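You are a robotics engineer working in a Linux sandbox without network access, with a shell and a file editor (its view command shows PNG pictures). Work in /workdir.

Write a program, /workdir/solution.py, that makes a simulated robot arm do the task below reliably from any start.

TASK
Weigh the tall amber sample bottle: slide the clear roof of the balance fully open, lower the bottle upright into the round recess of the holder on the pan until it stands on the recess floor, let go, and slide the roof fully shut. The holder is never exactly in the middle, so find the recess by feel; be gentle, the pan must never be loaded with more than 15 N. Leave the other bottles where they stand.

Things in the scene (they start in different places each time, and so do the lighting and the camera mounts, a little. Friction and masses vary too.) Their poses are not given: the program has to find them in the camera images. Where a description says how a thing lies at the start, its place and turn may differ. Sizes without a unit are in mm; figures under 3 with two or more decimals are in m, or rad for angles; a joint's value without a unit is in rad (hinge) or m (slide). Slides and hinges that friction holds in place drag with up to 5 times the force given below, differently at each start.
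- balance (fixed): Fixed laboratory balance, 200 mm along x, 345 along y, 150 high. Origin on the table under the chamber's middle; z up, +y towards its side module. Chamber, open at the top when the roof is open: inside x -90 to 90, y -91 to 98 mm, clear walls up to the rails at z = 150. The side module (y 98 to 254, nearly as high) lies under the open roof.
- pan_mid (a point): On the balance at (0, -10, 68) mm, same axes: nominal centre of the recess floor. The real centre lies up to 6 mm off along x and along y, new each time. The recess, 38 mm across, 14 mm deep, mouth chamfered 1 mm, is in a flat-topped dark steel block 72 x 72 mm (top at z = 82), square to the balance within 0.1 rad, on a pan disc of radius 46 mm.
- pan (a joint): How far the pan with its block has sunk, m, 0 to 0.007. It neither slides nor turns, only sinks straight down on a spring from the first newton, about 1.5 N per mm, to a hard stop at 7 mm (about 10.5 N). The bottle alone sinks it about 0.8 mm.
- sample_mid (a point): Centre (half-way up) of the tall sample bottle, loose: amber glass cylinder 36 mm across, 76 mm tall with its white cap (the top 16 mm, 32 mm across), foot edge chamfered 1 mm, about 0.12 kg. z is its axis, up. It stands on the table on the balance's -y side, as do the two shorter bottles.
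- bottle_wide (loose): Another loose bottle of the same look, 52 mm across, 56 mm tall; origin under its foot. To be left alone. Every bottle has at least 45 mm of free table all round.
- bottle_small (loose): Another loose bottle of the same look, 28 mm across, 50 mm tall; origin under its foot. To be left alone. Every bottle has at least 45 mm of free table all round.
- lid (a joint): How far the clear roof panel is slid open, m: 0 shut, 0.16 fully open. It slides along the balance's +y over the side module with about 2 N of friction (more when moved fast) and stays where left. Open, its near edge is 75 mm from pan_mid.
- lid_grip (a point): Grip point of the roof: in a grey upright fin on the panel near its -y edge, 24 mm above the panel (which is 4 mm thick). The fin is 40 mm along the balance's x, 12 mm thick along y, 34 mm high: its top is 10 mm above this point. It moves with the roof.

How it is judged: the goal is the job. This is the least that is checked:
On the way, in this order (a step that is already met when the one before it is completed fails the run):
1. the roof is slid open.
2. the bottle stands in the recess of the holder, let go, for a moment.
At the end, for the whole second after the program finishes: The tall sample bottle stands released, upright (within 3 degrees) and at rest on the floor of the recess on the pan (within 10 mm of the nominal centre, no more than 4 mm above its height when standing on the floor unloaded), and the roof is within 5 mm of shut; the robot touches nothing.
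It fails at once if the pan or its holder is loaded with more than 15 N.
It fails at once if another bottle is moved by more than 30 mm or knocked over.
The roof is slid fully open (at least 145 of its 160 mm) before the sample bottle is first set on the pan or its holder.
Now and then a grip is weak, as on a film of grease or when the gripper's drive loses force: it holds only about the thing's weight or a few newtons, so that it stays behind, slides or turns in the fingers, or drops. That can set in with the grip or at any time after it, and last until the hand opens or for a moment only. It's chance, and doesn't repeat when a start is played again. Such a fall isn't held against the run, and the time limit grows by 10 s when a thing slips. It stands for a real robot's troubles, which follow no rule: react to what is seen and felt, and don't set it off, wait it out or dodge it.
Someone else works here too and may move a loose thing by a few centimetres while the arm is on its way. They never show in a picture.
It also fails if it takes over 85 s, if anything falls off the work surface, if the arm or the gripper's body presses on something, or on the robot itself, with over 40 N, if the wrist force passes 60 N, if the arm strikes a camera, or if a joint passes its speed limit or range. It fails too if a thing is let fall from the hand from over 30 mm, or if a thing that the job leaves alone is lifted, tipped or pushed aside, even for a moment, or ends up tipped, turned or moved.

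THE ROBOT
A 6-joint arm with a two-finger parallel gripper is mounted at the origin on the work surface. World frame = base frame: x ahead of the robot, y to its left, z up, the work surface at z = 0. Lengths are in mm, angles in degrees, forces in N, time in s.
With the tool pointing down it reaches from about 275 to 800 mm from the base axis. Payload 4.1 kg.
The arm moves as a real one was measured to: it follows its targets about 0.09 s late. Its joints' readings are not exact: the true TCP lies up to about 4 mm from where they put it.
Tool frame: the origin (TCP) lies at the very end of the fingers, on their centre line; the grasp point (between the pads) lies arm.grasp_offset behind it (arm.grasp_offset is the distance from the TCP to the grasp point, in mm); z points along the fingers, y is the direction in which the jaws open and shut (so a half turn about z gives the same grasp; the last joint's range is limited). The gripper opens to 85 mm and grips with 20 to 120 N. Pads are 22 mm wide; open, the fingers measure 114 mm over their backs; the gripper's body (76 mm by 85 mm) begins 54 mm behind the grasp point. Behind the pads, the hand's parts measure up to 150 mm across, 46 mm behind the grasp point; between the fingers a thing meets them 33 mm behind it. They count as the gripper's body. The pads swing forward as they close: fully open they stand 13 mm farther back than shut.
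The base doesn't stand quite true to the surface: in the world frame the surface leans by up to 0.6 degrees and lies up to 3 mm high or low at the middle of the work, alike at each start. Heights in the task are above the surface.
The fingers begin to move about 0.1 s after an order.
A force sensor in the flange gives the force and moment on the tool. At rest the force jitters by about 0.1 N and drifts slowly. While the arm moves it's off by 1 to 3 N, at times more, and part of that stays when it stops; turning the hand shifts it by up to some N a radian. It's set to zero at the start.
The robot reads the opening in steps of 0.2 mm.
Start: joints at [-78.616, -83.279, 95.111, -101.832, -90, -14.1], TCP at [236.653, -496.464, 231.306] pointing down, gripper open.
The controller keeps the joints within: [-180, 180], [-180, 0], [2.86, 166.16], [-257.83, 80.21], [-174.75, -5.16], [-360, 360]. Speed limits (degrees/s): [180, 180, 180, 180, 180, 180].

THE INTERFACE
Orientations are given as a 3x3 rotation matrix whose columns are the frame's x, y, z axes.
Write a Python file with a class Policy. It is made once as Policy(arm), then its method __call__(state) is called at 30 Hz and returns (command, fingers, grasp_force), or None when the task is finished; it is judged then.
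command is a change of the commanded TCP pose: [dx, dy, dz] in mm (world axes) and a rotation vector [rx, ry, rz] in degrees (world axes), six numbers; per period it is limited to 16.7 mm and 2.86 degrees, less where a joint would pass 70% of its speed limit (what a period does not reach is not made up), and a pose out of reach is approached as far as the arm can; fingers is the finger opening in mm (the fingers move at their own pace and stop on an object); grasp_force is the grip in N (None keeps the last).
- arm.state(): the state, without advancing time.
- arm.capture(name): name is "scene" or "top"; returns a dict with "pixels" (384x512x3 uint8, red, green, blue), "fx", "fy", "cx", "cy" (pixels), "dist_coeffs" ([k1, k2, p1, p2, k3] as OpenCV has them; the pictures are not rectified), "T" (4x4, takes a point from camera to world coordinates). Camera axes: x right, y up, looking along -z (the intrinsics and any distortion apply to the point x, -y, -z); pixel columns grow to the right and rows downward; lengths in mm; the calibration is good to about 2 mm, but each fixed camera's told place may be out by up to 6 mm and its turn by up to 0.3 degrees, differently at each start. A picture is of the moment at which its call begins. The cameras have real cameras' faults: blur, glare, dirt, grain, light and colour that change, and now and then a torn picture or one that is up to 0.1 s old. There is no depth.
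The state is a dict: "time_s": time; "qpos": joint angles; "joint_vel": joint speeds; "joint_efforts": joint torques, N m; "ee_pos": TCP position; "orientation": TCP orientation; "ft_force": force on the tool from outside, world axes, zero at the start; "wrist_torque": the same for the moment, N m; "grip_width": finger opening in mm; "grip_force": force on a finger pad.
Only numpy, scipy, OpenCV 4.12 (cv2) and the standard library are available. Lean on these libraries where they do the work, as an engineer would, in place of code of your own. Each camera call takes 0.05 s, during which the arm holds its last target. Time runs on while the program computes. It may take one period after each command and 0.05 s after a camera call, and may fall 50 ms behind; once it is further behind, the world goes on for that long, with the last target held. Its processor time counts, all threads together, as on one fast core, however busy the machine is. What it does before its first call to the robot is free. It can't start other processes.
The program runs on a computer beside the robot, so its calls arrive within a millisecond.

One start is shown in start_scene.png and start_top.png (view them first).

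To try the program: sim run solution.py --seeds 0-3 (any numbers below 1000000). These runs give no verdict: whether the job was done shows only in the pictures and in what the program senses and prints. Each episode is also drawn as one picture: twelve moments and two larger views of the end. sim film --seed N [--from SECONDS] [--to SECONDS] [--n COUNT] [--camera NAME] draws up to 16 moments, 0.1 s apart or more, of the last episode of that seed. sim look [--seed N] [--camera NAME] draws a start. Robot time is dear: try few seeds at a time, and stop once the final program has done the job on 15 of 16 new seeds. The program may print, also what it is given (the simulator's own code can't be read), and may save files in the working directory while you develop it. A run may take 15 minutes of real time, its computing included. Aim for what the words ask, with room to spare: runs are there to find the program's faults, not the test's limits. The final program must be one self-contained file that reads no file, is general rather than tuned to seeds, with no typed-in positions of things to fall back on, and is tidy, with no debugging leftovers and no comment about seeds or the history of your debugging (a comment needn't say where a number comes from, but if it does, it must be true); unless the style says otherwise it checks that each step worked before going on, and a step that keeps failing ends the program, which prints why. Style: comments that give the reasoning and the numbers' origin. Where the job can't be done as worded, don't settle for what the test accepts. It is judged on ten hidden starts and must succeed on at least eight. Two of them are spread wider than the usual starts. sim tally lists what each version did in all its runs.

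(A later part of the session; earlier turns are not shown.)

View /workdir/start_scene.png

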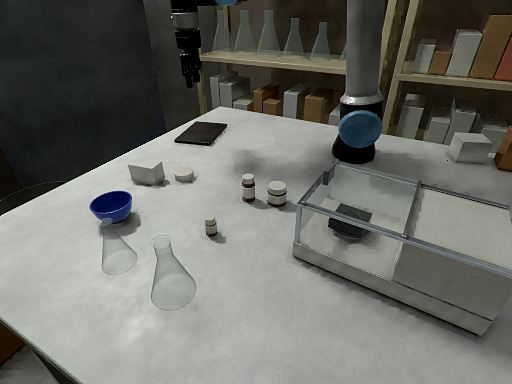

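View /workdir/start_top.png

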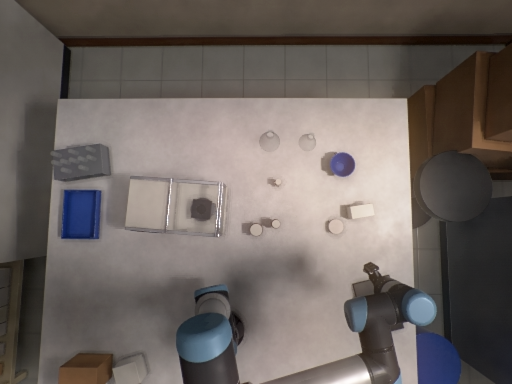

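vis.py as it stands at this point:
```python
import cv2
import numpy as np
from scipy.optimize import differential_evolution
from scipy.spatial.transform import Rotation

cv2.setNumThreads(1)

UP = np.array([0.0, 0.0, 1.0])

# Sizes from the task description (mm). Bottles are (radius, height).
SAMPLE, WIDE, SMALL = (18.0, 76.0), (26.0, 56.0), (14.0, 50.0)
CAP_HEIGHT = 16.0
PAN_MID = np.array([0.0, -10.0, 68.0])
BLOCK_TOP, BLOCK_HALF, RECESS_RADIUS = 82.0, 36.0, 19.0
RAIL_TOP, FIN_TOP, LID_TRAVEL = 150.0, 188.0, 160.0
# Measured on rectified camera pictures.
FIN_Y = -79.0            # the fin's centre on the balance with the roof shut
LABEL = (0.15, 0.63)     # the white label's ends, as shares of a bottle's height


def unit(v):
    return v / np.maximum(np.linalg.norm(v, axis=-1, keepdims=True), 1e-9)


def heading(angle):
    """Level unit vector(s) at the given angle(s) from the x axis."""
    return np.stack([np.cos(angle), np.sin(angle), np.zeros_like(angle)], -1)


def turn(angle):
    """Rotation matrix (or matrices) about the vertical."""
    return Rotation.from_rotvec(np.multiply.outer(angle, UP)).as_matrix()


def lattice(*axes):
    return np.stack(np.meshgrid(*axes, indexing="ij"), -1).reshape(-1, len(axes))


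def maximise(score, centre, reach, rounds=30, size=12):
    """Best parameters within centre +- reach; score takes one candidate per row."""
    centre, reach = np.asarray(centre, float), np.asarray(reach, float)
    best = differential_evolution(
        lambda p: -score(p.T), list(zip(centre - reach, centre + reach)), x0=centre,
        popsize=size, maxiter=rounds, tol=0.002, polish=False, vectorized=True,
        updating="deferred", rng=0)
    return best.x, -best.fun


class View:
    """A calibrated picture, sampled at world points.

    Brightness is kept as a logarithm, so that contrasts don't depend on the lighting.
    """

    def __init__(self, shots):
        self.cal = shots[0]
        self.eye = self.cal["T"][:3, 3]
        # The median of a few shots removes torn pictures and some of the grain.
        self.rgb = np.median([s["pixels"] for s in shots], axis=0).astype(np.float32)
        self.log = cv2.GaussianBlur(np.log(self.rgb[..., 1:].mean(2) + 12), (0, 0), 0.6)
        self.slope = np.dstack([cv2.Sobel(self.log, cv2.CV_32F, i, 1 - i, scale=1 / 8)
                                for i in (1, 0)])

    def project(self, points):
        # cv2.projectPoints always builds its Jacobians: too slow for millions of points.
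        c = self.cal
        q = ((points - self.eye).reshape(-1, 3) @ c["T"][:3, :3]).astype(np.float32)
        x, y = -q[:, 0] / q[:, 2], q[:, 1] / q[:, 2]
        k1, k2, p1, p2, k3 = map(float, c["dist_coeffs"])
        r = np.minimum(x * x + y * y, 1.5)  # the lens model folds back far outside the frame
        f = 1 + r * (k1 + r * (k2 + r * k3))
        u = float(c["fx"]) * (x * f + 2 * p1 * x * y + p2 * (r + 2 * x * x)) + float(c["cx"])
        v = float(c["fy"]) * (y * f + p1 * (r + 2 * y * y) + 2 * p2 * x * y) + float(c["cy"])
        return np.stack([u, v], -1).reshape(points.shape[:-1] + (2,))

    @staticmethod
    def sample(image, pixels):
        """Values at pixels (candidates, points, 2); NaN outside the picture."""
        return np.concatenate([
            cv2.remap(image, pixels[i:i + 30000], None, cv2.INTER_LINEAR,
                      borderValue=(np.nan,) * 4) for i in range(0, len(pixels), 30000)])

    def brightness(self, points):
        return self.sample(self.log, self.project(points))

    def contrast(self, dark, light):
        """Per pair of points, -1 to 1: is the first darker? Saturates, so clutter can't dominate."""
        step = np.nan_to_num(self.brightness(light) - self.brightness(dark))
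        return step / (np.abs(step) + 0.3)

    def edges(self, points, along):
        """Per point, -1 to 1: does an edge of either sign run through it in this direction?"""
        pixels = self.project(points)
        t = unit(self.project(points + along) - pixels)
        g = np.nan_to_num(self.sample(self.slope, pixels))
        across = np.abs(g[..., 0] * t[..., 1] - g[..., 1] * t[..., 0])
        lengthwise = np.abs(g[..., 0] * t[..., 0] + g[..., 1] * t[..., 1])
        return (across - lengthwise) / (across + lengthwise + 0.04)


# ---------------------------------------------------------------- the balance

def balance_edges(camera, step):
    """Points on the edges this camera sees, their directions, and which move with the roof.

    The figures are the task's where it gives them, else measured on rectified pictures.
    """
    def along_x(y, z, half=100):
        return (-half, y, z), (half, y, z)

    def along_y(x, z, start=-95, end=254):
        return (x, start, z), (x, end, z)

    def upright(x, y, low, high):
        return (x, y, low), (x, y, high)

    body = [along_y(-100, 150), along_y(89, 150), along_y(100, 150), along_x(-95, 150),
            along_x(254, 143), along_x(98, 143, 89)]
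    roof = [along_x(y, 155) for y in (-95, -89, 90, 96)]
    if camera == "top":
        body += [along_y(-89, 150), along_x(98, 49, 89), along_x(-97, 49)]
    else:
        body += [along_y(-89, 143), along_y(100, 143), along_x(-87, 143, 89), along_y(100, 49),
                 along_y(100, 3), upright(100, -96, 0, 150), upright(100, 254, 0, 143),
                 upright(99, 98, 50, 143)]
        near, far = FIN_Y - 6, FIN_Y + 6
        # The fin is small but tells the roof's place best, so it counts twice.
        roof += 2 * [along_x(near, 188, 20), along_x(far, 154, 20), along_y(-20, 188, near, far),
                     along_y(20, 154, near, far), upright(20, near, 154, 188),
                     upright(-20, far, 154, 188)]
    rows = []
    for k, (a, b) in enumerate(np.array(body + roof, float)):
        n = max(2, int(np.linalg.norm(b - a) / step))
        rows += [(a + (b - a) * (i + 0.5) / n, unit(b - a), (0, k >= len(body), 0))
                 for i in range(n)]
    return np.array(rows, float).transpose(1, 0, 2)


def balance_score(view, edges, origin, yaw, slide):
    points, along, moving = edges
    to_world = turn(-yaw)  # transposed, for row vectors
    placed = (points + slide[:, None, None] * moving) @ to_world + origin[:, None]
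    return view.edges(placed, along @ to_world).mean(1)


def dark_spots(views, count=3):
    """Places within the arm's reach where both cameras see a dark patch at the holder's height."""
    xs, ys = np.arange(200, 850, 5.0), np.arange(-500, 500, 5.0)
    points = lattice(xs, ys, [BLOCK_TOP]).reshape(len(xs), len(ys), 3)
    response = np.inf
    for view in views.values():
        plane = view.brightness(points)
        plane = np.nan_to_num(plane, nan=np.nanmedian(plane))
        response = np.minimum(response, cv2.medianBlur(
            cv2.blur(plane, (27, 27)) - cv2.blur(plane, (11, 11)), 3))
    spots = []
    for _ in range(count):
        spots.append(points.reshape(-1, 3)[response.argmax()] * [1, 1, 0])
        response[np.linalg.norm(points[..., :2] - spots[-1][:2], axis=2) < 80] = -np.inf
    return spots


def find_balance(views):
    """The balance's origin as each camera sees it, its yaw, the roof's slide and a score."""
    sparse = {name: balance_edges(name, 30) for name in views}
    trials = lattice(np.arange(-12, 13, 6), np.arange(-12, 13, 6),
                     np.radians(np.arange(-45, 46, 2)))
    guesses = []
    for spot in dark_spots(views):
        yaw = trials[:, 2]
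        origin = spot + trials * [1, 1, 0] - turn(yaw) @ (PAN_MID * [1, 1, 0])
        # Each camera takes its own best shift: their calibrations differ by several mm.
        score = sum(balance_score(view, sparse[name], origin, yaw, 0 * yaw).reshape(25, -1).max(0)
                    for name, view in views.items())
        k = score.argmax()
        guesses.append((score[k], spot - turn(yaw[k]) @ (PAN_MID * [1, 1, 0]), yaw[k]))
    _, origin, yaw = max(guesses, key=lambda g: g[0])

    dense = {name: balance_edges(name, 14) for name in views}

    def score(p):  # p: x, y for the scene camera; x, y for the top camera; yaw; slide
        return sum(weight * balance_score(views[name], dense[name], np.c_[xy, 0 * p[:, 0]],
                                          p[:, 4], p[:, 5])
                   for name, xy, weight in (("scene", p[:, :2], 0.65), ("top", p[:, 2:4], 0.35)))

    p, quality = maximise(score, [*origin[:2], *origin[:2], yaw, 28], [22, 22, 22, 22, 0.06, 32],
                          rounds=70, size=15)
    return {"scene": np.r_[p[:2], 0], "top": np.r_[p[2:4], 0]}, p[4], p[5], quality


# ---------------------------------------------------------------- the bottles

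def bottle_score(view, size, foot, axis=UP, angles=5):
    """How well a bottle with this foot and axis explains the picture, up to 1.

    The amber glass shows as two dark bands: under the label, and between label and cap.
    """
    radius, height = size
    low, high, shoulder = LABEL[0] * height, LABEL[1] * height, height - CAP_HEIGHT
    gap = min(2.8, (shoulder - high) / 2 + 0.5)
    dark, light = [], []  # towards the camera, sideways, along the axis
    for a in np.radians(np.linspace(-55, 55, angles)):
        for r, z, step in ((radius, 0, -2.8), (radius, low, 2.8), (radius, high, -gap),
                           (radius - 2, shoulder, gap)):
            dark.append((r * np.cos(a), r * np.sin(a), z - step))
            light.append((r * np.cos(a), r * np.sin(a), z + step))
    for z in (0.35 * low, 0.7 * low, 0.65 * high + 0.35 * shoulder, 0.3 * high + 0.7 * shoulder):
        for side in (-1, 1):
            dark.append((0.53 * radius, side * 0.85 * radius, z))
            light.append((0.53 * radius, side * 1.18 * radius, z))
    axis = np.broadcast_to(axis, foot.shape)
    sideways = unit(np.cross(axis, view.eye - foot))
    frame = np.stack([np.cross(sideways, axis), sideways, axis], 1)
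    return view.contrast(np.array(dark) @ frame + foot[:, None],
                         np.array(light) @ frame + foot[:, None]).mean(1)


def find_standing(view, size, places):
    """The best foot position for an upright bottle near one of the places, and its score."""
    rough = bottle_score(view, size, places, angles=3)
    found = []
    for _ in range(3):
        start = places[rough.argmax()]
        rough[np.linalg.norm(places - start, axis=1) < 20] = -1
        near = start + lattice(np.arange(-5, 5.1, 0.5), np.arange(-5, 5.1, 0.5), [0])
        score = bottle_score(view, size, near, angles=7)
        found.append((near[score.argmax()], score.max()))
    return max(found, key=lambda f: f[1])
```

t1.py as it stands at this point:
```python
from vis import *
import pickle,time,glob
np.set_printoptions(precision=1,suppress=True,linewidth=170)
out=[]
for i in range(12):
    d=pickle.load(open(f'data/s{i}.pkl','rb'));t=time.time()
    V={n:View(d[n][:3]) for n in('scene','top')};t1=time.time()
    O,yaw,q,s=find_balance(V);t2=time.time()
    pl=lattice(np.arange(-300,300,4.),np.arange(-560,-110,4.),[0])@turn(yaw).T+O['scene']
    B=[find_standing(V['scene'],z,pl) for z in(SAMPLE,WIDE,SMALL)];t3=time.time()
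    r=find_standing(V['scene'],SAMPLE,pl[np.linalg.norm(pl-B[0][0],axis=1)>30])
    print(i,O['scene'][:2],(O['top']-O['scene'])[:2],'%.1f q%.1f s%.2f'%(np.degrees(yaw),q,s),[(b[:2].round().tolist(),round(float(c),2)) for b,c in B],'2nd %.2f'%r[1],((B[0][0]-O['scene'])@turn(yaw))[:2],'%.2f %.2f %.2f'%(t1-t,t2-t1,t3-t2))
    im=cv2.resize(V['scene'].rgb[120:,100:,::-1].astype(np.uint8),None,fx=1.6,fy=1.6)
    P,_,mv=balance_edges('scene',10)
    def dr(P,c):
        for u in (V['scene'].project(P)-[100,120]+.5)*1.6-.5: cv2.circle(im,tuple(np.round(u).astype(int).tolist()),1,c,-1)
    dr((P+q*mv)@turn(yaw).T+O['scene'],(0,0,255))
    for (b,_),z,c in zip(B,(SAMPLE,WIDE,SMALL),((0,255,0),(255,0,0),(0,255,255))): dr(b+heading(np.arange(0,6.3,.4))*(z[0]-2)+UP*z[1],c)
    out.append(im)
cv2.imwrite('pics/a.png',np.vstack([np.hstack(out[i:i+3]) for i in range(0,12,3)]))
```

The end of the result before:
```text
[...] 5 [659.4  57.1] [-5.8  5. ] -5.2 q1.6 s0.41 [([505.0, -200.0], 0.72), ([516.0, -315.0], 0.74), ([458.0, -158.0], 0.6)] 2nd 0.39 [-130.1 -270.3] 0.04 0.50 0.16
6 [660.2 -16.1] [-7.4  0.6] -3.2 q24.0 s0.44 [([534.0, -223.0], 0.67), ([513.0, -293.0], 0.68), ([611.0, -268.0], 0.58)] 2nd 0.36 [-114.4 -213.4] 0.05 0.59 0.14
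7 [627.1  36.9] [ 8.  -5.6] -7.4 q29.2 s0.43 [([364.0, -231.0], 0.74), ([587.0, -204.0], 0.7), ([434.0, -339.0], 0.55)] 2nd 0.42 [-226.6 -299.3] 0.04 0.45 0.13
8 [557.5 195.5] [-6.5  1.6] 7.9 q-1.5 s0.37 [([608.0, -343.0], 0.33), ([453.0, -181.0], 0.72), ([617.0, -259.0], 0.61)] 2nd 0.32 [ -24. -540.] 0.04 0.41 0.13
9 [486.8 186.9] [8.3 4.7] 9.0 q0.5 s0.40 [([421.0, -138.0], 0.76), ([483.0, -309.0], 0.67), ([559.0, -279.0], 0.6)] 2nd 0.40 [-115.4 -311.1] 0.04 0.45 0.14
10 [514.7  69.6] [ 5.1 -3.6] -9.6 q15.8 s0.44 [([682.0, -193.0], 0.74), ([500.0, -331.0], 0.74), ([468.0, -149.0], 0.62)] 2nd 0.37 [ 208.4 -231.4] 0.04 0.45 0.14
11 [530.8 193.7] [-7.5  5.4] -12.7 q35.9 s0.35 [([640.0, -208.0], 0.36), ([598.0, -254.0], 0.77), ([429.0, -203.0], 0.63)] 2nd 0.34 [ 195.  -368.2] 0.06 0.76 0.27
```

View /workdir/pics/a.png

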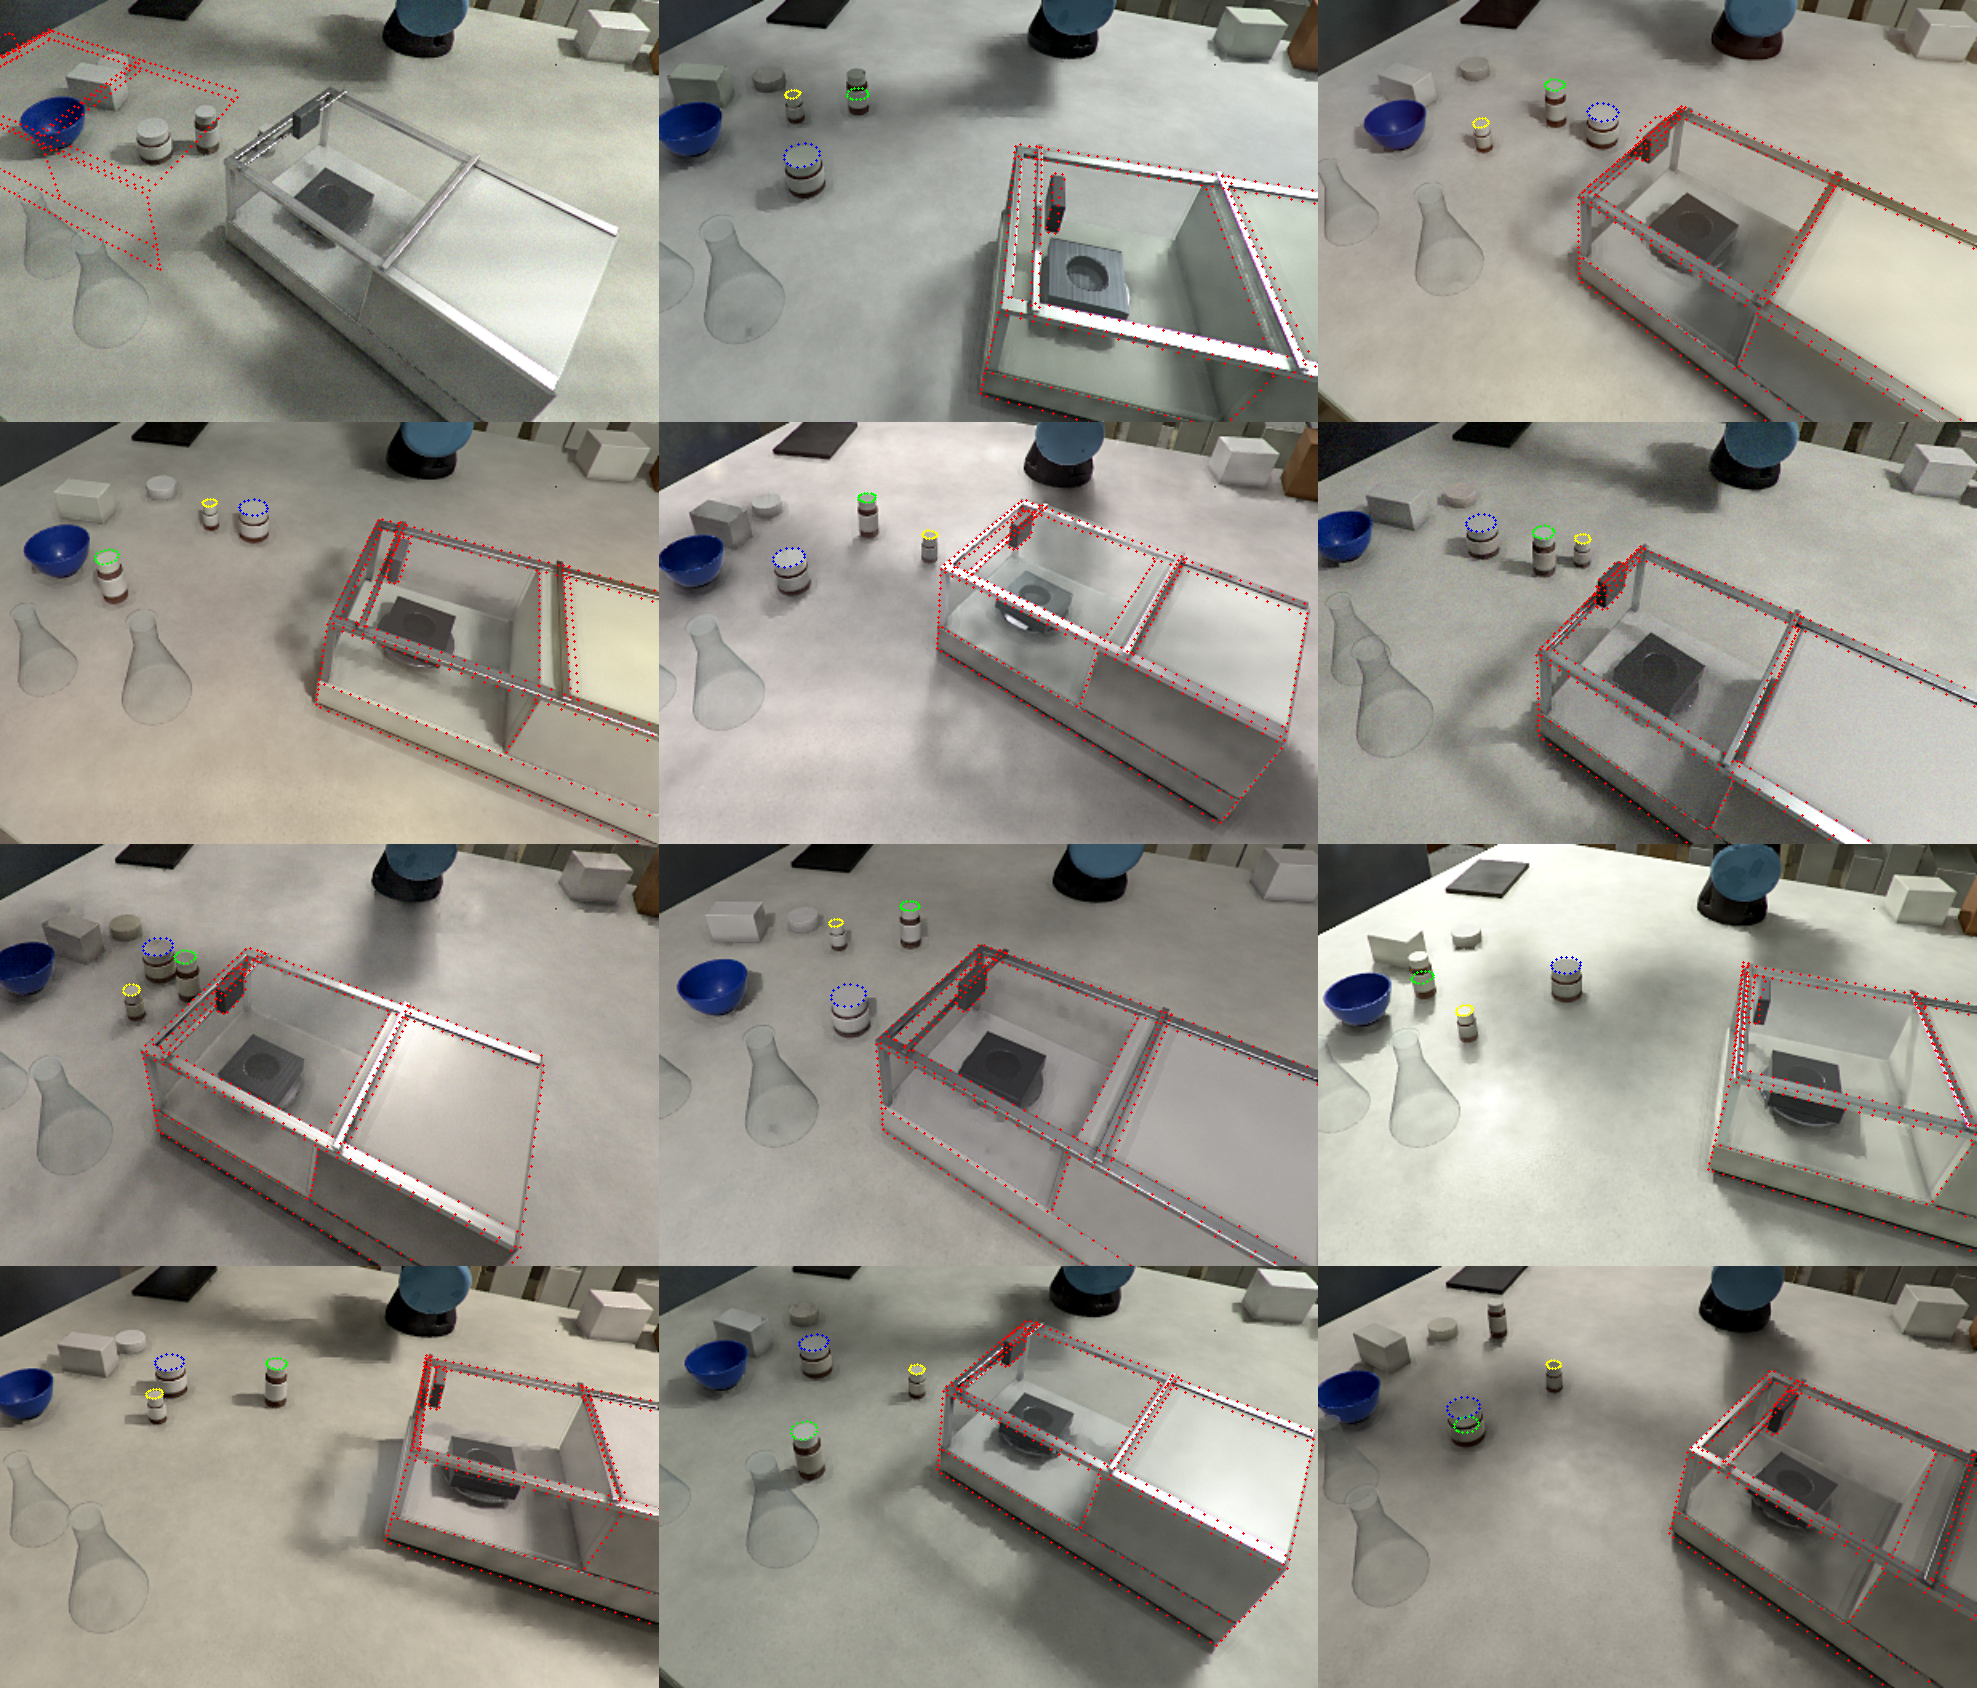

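```bash
cd /workdir; python3 - <<'E'
s=open('vis.py').read()
a=s.index('def dark_spots');b=s.index('    dense = {name')
s=s[:a]+'''def dark_spots(view, count=4):
    """Places within the arm's reach where the camera sees a dark patch at the holder's height."""
    xs, ys = np.arange(250, 820, 5.0), np.arange(-450, 500, 5.0)
    points = lattice(xs, ys, [BLOCK_TOP]).reshape(len(xs), len(ys), 3)
    plane = view.brightness(points)
    plane = np.nan_to_num(plane, nan=np.nanmedian(plane))
    # Closing fills in dark patches up to 125 mm across and leaves big dark areas as they are.
    filled = cv2.morphologyEx(plane, cv2.MORPH_CLOSE, np.ones((25, 25)))
    response = cv2.blur(filled - plane, (15, 15))
    spots = []
    for _ in range(count):
        spots.append(points.reshape(-1, 3)[response.argmax()] * [1, 1, 0])
        response[np.linalg.norm(points[..., :2] - spots[-1][:2], axis=2) < 80] = -np.inf
    return spots


def find_balance(views):
    """The balance's origin as each camera sees it, its yaw, the roof's slide and a score."""
    sparse = {name: balance_edges(name, 40) for name in views}
    shifts, yaws = np.arange(-20, 21, 5), np.radians(np.arange(-44, 45, 2))
    trials = lattice(shifts, shifts, yaws)
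    offsets = trials * [1, 1, 0] - turn(trials[:, 2]) @ (PAN_MID * [1, 1, 0])
    guesses = []
    for spot in dark_spots(views["scene"]) + dark_spots(views["top"], 2):
        # Each camera takes its own best shift: their calibrations differ by several mm.
        scores = np.array([balance_score(view, sparse[name], spot + offsets, trials[:, 2],
                                         np.zeros(len(trials))).reshape(-1, len(yaws))
                           for name, view in views.items()])
        total = scores.max(1).sum(0)
        k = total.argmax()
        shift = offsets.reshape(-1, len(yaws), 3)[scores[:, :, k].argmax(1), k].mean(0)
        guesses.append((total[k], spot + shift, yaws[k]))
    print(np.round([g[0]*100 for g in guesses]))
    _, origin, yaw = max(guesses, key=lambda g: g[0])

'''+s[b:]
open('vis.py','w').write(s)
s=open('t1.py').read()
s=s.replace("    pl=lattice(np.arange(-300,300,4.),np.arange(-560,-110,4.),[0])@turn(yaw).T+O['scene']","    pl=lattice(np.arange(200,820,4.),np.arange(-600,300,4.),[0]);r=np.linalg.norm(pl,axis=1);pl=pl[(r>275)&(r<820)&(((pl-O['scene'])@turn(yaw))[:,1]<-110)]")
s=s.replace("for i in range(12):","import sys\nA=int(sys.argv[1])\nfor i in range(A,A+12):")
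open('t1.py','w').write(s)
E
OMP_NUM_THREADS=1 python3 t1.py 0
```

```text
[21. 18. 64. 12. 18. 10.]
0 [583.7  36.3] [11.1  5.4] -14.1 q15.7 s0.41 [([518.0, -208.0], 0.66), ([574.0, -270.0], 0.69), ([582.0, -265.0], 0.4)] 2nd 0.38 [  -4.1 -253.4] 0.04 0.98 0.14
[14. 19. 58. 14. 14. 68.]
1 [647.9 174.6] [-4.5 11.2] 13.5 q-0.4 s0.37 [([428.0, -264.0], 0.76), ([619.0, -234.0], 0.76), ([500.0, -344.0], 0.59)] 2nd 0.40 [-316.7 -375.4] 0.04 1.05 0.20
[15. 78. 16. 10. 10. 15.]
2 [627.9  87.8] [ 6.7 -4.4] -11.2 q2.5 s0.42 [([452.0, -216.0], 0.76), ([456.0, -124.0], 0.78), ([568.0, -282.0], 0.61)] 2nd 0.41 [-113.9 -331.9] 0.04 1.11 0.16
[17. 91. 19. 11. 15. 14.]
3 [576.  124.2] [ 0.5 -6.4] 2.5 q27.9 s0.44 [([652.0, -306.0], 0.7), ([416.0, -198.0], 0.7), ([432.0, -276.0], 0.52)] 2nd 0.36 [  56.9 -433.7] 0.04 0.96 0.15
[14. 21. 23. 14. 18. 16.]
4 [219.9  67.5] [12.8 -0.4] 25.2 q27.9 s0.08 [([394.0, -258.0], 0.68), ([576.0, -288.0], 0.72), ([412.0, -124.0], 0.5)] 2nd 0.33 [  18.1 -368.5] 0.03 1.13 0.19
[16. 80. 20. 11. 11. 80.]
5 [659.3  57.2] [-5.7  5.5] -5.2 q1.6 s0.41 [([506.0, -200.0], 0.72), ([516.0, -316.0], 0.74), ([458.0, -158.0], 0.6)] 2nd 0.39 [-129.9 -270.1] 0.04 1.00 0.13
[17. 16. 24. 19. 16. 15.]
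6 [ 623.9 -194. ] [-21.5  17.6] -10.8 q15.6 s0.11 [([201.0, -554.0], 0.4), ([513.0, -293.0], 0.68), ([521.0, -288.0], 0.45)] 2nd 0.34 [-347.7 -432.6] 0.04 1.07 0.07
[16. 84. 17. 16. 14. 16.]
7 [627.3  36.9] [ 7.8 -5.6] -7.5 q29.0 s0.43 [([364.0, -230.0], 0.74), ([587.0, -204.0], 0.7), ([434.0, -338.0], 0.55)] 2nd 0.42 [-226.4 -299.3] 0.03 0.94 0.11
[18. 21. 13. 49. 15.  7.]
8 [558.  196.7] [-6.2  1.2] 8.6 q-2.5 s0.36 [([563.0, -394.0], 0.69), ([453.0, -180.0], 0.72), ([617.0, -260.0], 0.61)] 2nd 0.45 [ -83.2 -585.3] 0.03 0.94 0.17
[14. 13. 51. 23. 10. 13.]
9 [501.2 186.8] [-1.8  3.3] 7.4 q-0.3 s0.29 [([422.0, -138.0], 0.76), ([484.0, -308.0], 0.68), ([559.0, -278.0], 0.6)] 2nd 0.40 [-120.2 -312. ] 0.04 1.08 0.16
[17. 17. 51. 17. 15. 15.]
10 [514.2  69.7] [ 6.2 -3. ] -9.4 q15.6 s0.44 [([682.0, -194.0], 0.74), ([500.0, -332.0], 0.74), ([468.0, -150.0], 0.62)] 2nd 0.40 [ 207.9 -232.5] 0.04 0.87 0.14
[12. 18. 37. 14. 12. 15.]
11 [530.7 193.7] [-7.3  5.4] -12.7 q36.0 s0.35 [([334.0, -398.0], 0.72), ([598.0, -254.0], 0.77), ([428.0, -204.0], 0.63)] 2nd 0.68 [ -62.  -621.1] 0.04 1.03 0.19
```

```bash
cd /workdir; python3 - <<'E'
s=open('vis.py').read()
a=s.index('def balance_edges');b=s.index('# ---------------------------------------------------------------- the bottles')
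s=s[:a]+'''def balance_edges(camera):
    """The straight edges this camera sees on the balance's body and on its shut roof.

    The figures are the task's where it gives them, else measured on rectified pictures.
    """
    def along_x(y, z, half=100):
        return (-half, y, z), (half, y, z)

    def along_y(x, z, start=-95, end=254):
        return (x, start, z), (x, end, z)

    def upright(x, y, low, high):
        return (x, y, low), (x, y, high)

    body = [along_y(-100, 150), along_y(89, 150), along_y(100, 150), along_x(-95, 150),
            along_x(254, 143), along_x(98, 143, 89)]
    roof = [along_x(y, 155) for y in (-95, -89, 86, 92)]
    if camera == "top":
        body += [along_y(-89, 150), along_x(98, 49, 89), along_x(-97, 49)]
    else:
        body += [along_y(-89, 143), along_y(100, 143), along_x(-87, 143, 89), along_y(100, 49),
                 along_y(100, 3), upright(100, 254, 0, 143)]
        # Short edges that alone fix a place along y count twice: the corner post, the
        # side module's wall and the fin.
        body += 2 * [upright(100, -96, 0, 150), upright(99, 98, 50, 143)]
        near, far = FIN_Y - 6, FIN_Y + 6
        roof += 2 * [along_x(near, 188, 20), along_x(far, 154, 20), along_y(-20, 188, near, far),
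                     along_y(20, 154, near, far), upright(20, near, 154, 188),
                     upright(-20, far, 154, 188)]
    return body, roof


def edge_score(view, edges, origins, yaw):
    """Per origin, the length of the edges found in the picture, in mm."""
    points, along, lengths = [], [], []
    for a, b in np.array(edges, float) @ turn(yaw).T:
        n = int(np.ceil(np.linalg.norm(b - a) / 24))
        points += [a + (b - a) * (i + 0.5) / n for i in range(n)]
        along += n * [unit(b - a)]
        lengths += n * [np.linalg.norm(b - a) / n]
    return view.edges(origins[:, None] + np.array(points), np.array(along)) @ lengths


def rough_balance(views):
    """Origin and yaw to about 15 mm and 2 degrees, by matching the rails over the whole table."""
    cell = 4.0
    xs, ys = np.arange(100, 1000, cell), np.arange(-500, 600, cell)
    plane = lattice(xs, ys, [RAIL_TOP]).reshape(len(xs), len(ys), 3)
    slopes = [np.nan_to_num(np.gradient(view.brightness(plane))) for view in views.values()]
    rails = [[(x, -95, x, 254) for x in (-100, -89, 89, 100)],
             [(-100, y, 100, y) for y in (-95, -87, 98, 254)]]
    best = (-np.inf,)
    for yaw in np.radians(np.arange(-44, 45, 2.0)):
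        spin = turn(yaw)[:2, :2]
        stencils = np.zeros((2, 141, 141), np.float32)
        for stencil, lines in zip(stencils, rails):
            for ends in np.reshape(lines, (-1, 2, 2)) @ spin.T / cell + 70:
                cv2.line(stencil, *np.rint(ends[:, ::-1]).astype(int).tolist(), 1.0)
        total = 0
        for slope in slopes:
            gx, gy = np.abs(np.tensordot(spin.T.astype(np.float32), slope, 1))
            sense = (gx - gy) / (gx + gy + 0.04)
            match = cv2.filter2D(sense, -1, stencils[0] - stencils[1],
                                 borderType=cv2.BORDER_CONSTANT)
            # The two cameras' calibrations disagree by up to about 10 mm.
            total = total + cv2.dilate(match, np.ones((3, 3)))
        if total.max() > best[0]:
            best = total.max(), plane.reshape(-1, 3)[total.argmax()] * [1, 1, 0], yaw
    return best[1:]


def find_balance(views):
    """The balance's origin as each camera sees it, its yaw, the roof's slide and a score."""
    centre, rough_yaw = rough_balance(views)
    cell, n, slides = 2.5, 21, 24  # +-25 mm round the rough place; roof ajar by up to 58 mm
    steps = (np.arange(n + slides) - n // 2) * cell
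    best = (-np.inf,)
    for yaw in rough_yaw + np.radians(np.arange(-2.4, 2.5, 0.6)):
        origins = centre + lattice(steps[:n], steps, [0]).reshape(n, -1, 3) @ turn(yaw).T
        bodies = origins[:, :n].reshape(-1, 3)
        scores = {}
        for name, view in views.items():
            body, roof = balance_edges(name)
            fixed = edge_score(view, body, bodies, yaw)
            # The dark holder keeps the fit from locking on to the wrong crossbar.
            fixed += 400 * holder_score(view, bodies + turn(yaw) @ PAN_MID, yaw, margin=8)
            moving = edge_score(view, roof, origins.reshape(-1, 3), yaw).reshape(n, -1)
            scores[name] = np.array([fixed + moving[:, k:k + n].ravel() for k in range(slides)])
        total = sum(score.max(1) for score in scores.values())
        k = total.argmax()
        if total[k] > best[0]:
            best = total[k], {name: bodies[s[k].argmax()] for name, s in scores.items()}, yaw, k
    length = sum(np.linalg.norm(np.subtract(*edge))
                 for name in views for part in balance_edges(name) for edge in part)
    return best[1], best[2], best[3] * cell, best[0] / length


def holder_score(view, centres, yaw, margin=2.0):
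    """How well the dark block's outline, as seen from the balance's +x side, fits there."""
    run = np.linspace(-28, 28, 8)
    edge = np.vstack([np.c_[0 * run - BLOCK_HALF, run], np.c_[run, 0 * run - BLOCK_HALF],
                      np.c_[run, 0 * run + BLOCK_HALF]])
    out = np.repeat([(-1, 0), (0, -1), (0, 1)], len(run), 0)
    spin = np.broadcast_to(turn(-yaw), (len(centres), 3, 3))[:, :2]
    top = (centres * [1, 1, 0] + BLOCK_TOP * UP)[:, None]
    return view.contrast((edge - margin * out) @ spin + top,
                         (edge + margin * out) @ spin + top).mean(1)


'''+s[b:]
open('vis.py','w').write(s)
s=open('t1.py').read()
s=s.replace("P,_,mv=balance_edges('scene',10)","bo,ro=balance_edges('scene');L=lambda E:np.vstack([np.linspace(a,b,20) for a,b in E]);P=np.vstack([L(bo),L(ro)+[0,q,0]])").replace("(P+q*mv)","P")
open('t1.py','w').write(s)
E
OMP_NUM_THREADS=1 python3 t1.py 0
```

View /workdir/pics/a.png

```text
0 [585.6  36.6] [9.1 5.5] -13.6 q17.5 s0.43 [([518.0, -208.0], 0.66), ([574.0, -270.0], 0.69), ([582.0, -265.0], 0.4)] 2nd 0.38 [  -8.  -254.1] 0.06 0.73 0.21
1 [652.1 153.3] [-4.6 19.5] 13.2 q20.0 s0.39 [([428.0, -264.0], 0.76), ([619.0, -234.0], 0.76), ([500.0, -344.0], 0.59)] 2nd 0.40 [-313.6 -355.5] 0.05 0.69 0.22
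2 [628.5  86.5] [ 6.9 -3.9] -10.8 q7.5 s0.46 [([452.0, -216.0], 0.76), ([456.0, -124.0], 0.78), ([568.0, -282.0], 0.61)] 2nd 0.41 [-117.3 -329.8] 0.06 0.71 0.20
3 [576.8 125.2] [ 0.2 -5. ] 2.6 q27.5 s0.47 [([652.0, -306.0], 0.7), ([416.0, -198.0], 0.7), ([432.0, -276.0], 0.52)] 2nd 0.36 [  55.6 -434.7] 0.04 0.63 0.17
4 [514.1  91. ] [ 4.9 -1. ] -12.0 q30.0 s0.43 [([394.0, -258.0], 0.68), ([576.0, -288.0], 0.72), ([412.0, -124.0], 0.5)] 2nd 0.33 [ -45.4 -366.4] 0.04 0.61 0.14
5 [655.8  57.5] [-2.   5.2] -5.6 q0.0 s0.45 [([506.0, -200.0], 0.72), ([516.0, -316.0], 0.74), ([458.0, -158.0], 0.6)] 2nd 0.39 [-124.4 -270.9] 0.04 0.59 0.14
6 [661.2 -15.3] [-7.2  5.4] -2.8 q22.5 s0.45 [([534.0, -223.0], 0.67), ([513.0, -293.0], 0.68), ([610.0, -268.0], 0.58)] 2nd 0.40 [-116.4 -213.7] 0.04 0.59 0.12
7 [628.6  37. ] [ 4.  -8.1] -7.4 q30.0 s0.47 [([364.0, -230.0], 0.74), ([587.0, -204.0], 0.7), ([434.0, -338.0], 0.55)] 2nd 0.42 [-228.  -299.3] 0.03 0.59 0.14
8 [558.1 194.8] [-4.3 -5.6] 8.0 q5.0 s0.43 [([563.0, -394.0], 0.69), ([453.0, -180.0], 0.72), ([617.0, -260.0], 0.61)] 2nd 0.45 [ -77.2 -584.3] 0.03 0.60 0.19
9 [486.7 185.7] [ 7.8 -1.3] 8.8 q0.0 s0.44 [([422.0, -138.0], 0.76), ([484.0, -308.0], 0.68), ([559.0, -278.0], 0.6)] 2nd 0.40 [-113.4 -310. ] 0.05 0.61 0.21
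10 [514.7  70.4] [ 2.1 -2.9] -9.4 q15.0 s0.50 [([682.0, -194.0], 0.74), ([500.0, -332.0], 0.74), ([468.0, -150.0], 0.62)] 2nd 0.40 [ 207.7 -233.1] 0.04 0.57 0.14
11 [528.2 194.7] [-6.7  4.2] -13.4 q35.0 s0.36 [([334.0, -398.0], 0.72), ([598.0, -254.0], 0.77), ([428.0, -204.0], 0.63)] 2nd 0.68 [ -51.9 -622.2] 0.04 0.60 0.18
```

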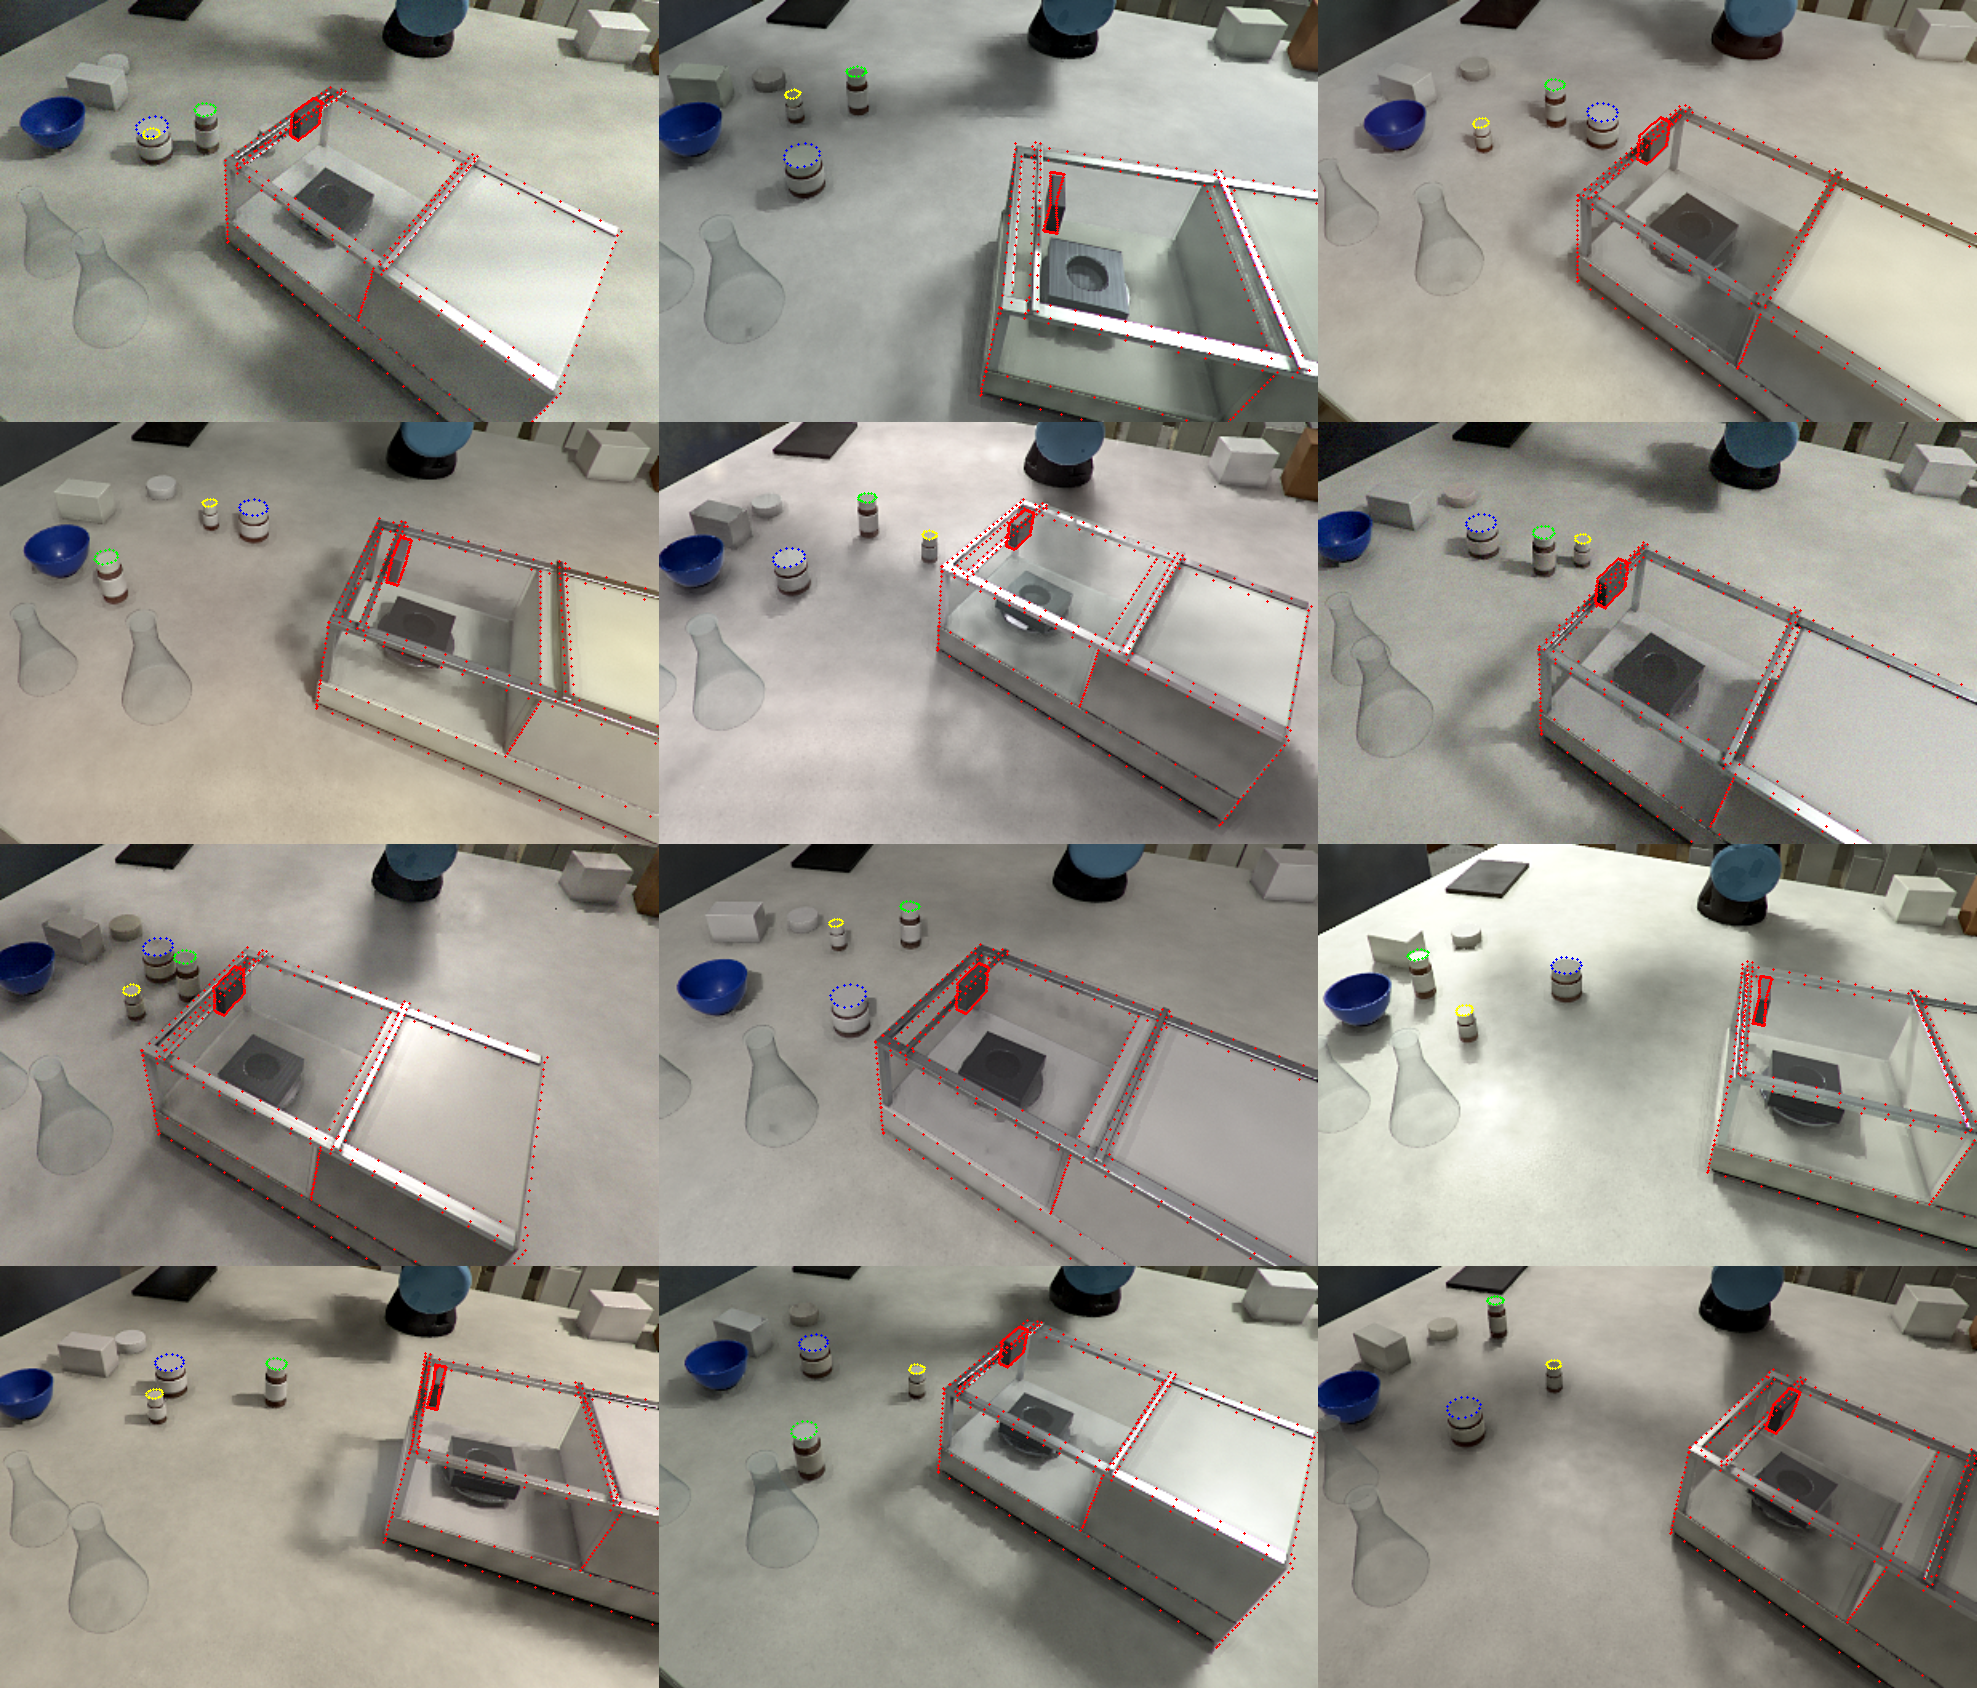

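```bash
cd /workdir; cat > mot.py <<'E'

def pointing_down(jaw_angle):
    y = heading(jaw_angle)
    return Rotation.from_matrix(np.column_stack([np.cross(y, -UP), y, -UP]))

class Policy:
    def __init__(self, arm):
        self.arm = arm
        self.state = arm.state()
        self.pos = np.array(self.state["ee_pos"], float)
        self.rot = Rotation.from_matrix(self.state["orientation"])
        self.fingers, self.grip = 85.0, 60.0
        self.steps = self.job()
    def __call__(self, state):
        self.state = state
        return next(self.steps, None)
    def step(self, pos=None, rot=None):
        pos = self.pos if pos is None else pos
        rot = self.rot if rot is None else rot
        cmd = np.r_[pos - self.pos, (rot * self.rot.inv()).as_rotvec(degrees=True)]
        self.pos, self.rot = pos, rot
        yield cmd, self.fingers, self.grip
    def wait(self, t):
        for _ in range(round(t*30)): yield from self.step()
    def move(self, goal, rot=None, speed=250):
        p0, r0 = self.pos, self.rot
        w = np.zeros(3) if rot is None else (rot*r0.inv()).as_rotvec()
        d = np.linalg.norm(goal-p0)
        T = max(1.57*d/speed, 1.57*np.degrees(np.linalg.norm(w))/75, np.sqrt(5*d/1000), .1)
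        n = int(np.ceil(T*30))
        for s in (1-np.cos(np.pi*np.arange(1,n+1)/n))/2:
            yield from self.step(p0+s*(goal-p0), Rotation.from_rotvec(w*s)*r0)
    def down(self, a):
        y = self.rot.as_matrix()[:,1]; now=np.arctan2(y[1],y[0])
        return pointing_down(now+(a-now+np.pi/2)%np.pi-np.pi/2)
    def look(self, name="scene", n=3):
        return View([self.arm.capture(name) for _ in range(n)])
    def job(self):
        V={n:self.look(n) for n in('scene','top')}
        O,yaw,q,s=find_balance(V);O=O['scene'];R=turn(yaw);B=lambda *p:O+R@p
        self.note('bal',O,yaw,q,s)
        self.fingers=50
        yield from self.move(B(0,FIN_Y+q,225),self.down(yaw+np.pi/2),400)
        yield from self.move(B(0,FIN_Y+q,164),speed=100)
        yield from self.wait(.3);self.look();f0=self.state['ft_force']
        self.note('push')
        yield from self.move(B(0,FIN_Y+160+19-14,164),speed=90)
        while -(self.state['ft_force']-f0)@R[:,1]<18 and ((self.pos-O)@R)[1]<120:
            yield from self.step(self.pos+R[:,1]*.4)
        self.note('stop',(self.state['ee_pos']-O)@R)
        yield from self.wait(.3)
        yield from self.move(self.pos-R[:,1]*12)
        yield from self.move(self.pos+UP*65)
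        pl=lattice(np.arange(200,820,4.),np.arange(-600,300,4.),[0]);r=np.linalg.norm(pl,axis=1);pl=pl[(r>275)&(r<820)&(((pl-O)@R)[:,1]<-110)]
        b,s=find_standing(V['scene'],SAMPLE,pl)
        e=V['scene'].eye-b;a=np.arctan2(e[1],e[0])
        self.fingers=66
        yield from self.move(b+UP*225,self.down(a),400)
        yield from self.move(b+UP*100)
        yield from self.wait(.3)
        v=self.look();self.look('top');b,s=find_standing(v,SAMPLE,pl);self.note('bottle',b,s)
        yield from self.move(b+UP*100)
        yield from self.move(b+UP*34,speed=80)
        yield from self.wait(.3);self.look();self.note('close')
        self.fingers=0
        yield from self.wait(1);self.look();self.note('lift')
        yield from self.move(b+UP*54,speed=80)
        yield from self.wait(.4);self.look()
        yield from self.move(b+UP*210)
        p=B(*PAN_MID)*[1,1,0]
        e=v.eye-p;a=np.arctan2(e[1],e[0])
        yield from self.move(p+UP*210,self.down(a+np.pi/2-.3))
        yield from self.wait(.4);self.look()
        yield from self.move(p+UP*(34+82+12),speed=100)
        yield from self.wait(.4);self.look();f0=self.state['ft_force'];self.note('lower')
        while (self.state['ft_force']-f0)[2]<4 and self.pos[2]>90:
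            yield from self.step(self.pos-UP*.33)
        yield from self.wait(.4);self.look();self.note('touch',self.pos);c=self.pos.copy();z=c[2]
        if z>107:
          th=0
          while th<8*np.pi and np.linalg.norm((self.state['ft_force']-f0)[:2])<8:
            r=3*th/6.28;th+=.3/max(r,1)
            yield from self.step(c+r*heading(th))
        self.note('end');yield from self.wait(.5);self.look()
E
cat > dev.py <<'E'

import pickle,time,os
np.set_printoptions(precision=2,suppress=True,linewidth=170)
_P=Policy
class _Arm:
    def __init__(s,arm,log): s.a=arm;s.log=log;s.grasp_offset=arm.grasp_offset
    def state(s): return s.a.state()
    def capture(s,n):
        c=s.a.capture(n);s.log['img'].append((n,s.log['st'][-1],c));return c
class Policy(_P):
    def __init__(s,arm):
        s.log={'img':[],'st':[arm.state()],'cmd':[],'notes':[]};s.name='logs/%d_%d.pkl'%(time.time()%1e6,os.getpid());print('LOG',s.name)
        super().__init__(_Arm(arm,s.log))
    def note(s,*a): s.log['notes'].append((s.state['time_s'],a));print('%.1f'%s.state['time_s'],*a)
    def __call__(s,st):
        s.log['st'].append(st)
        try: r=super().__call__(st)
        except BaseException: s.dump();raise
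        s.log['cmd'].append(s.pos.copy())
        if r is None or len(s.log['st'])%150==0: s.dump()
        return r
    def dump(s):
        with open(s.name,'wb') as f: pickle.dump(s.log,f)
E
mkdir -p logs; cat vis.py mot.py dev.py > try.py; sim run try.py --seeds 2-3
```

```text
seed 2: ran (29.22 s, 0.58 s of it while the program computed)
  peaks (forces smoothed over 0.04 s; joint_speed as a share of its limit): {'wrist_N': 23.3, 'joint_speed': 0.26}; upsets: ['sample was moved 19 mm at 12.0 s']
  printed:
    LOG logs/220916_6181.pkl
    0.0 bal [628.47  86.46   0.  ] -0.1884955592153876 7.5 0.45474953132446444
    4.7 push
    8.7 stop [  0.98  96.9  164.74]
    12.7 bottle [ 468.5 -224.5    0. ] 0.76058316
    15.0 close
    16.1 lift
    22.6 lower
    24.4 touch [626.59  76.63 116.45]
    27.3 end
seed 3: ran (34.28 s, 0.48 s of it while the program computed)
  peaks (forces smoothed over 0.04 s; joint_speed as a share of its limit): {'wrist_N': 27.34, 'joint_speed': 0.28}; upsets: ['sample was moved 25 mm at 10.9 s']
  printed:
    LOG logs/220916_6182.pkl
    0.0 bal [576.77 125.22   0.  ] 0.045378560551852576 27.5 0.4661688124104373
    4.7 push
    8.4 stop [  0.33  97.64 164.71]
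    12.8 bottle [ 638.5 -285.     0. ] 0.7084129
    15.0 close
    16.2 lift
    23.1 lower
    24.9 touch [577.22 115.23 115.46]
    32.3 end
seed 2 drawn, picture: /workdir/pics/film_14_2.png
seed 3 drawn, picture: /workdir/pics/film_14_3.png
2 run
```

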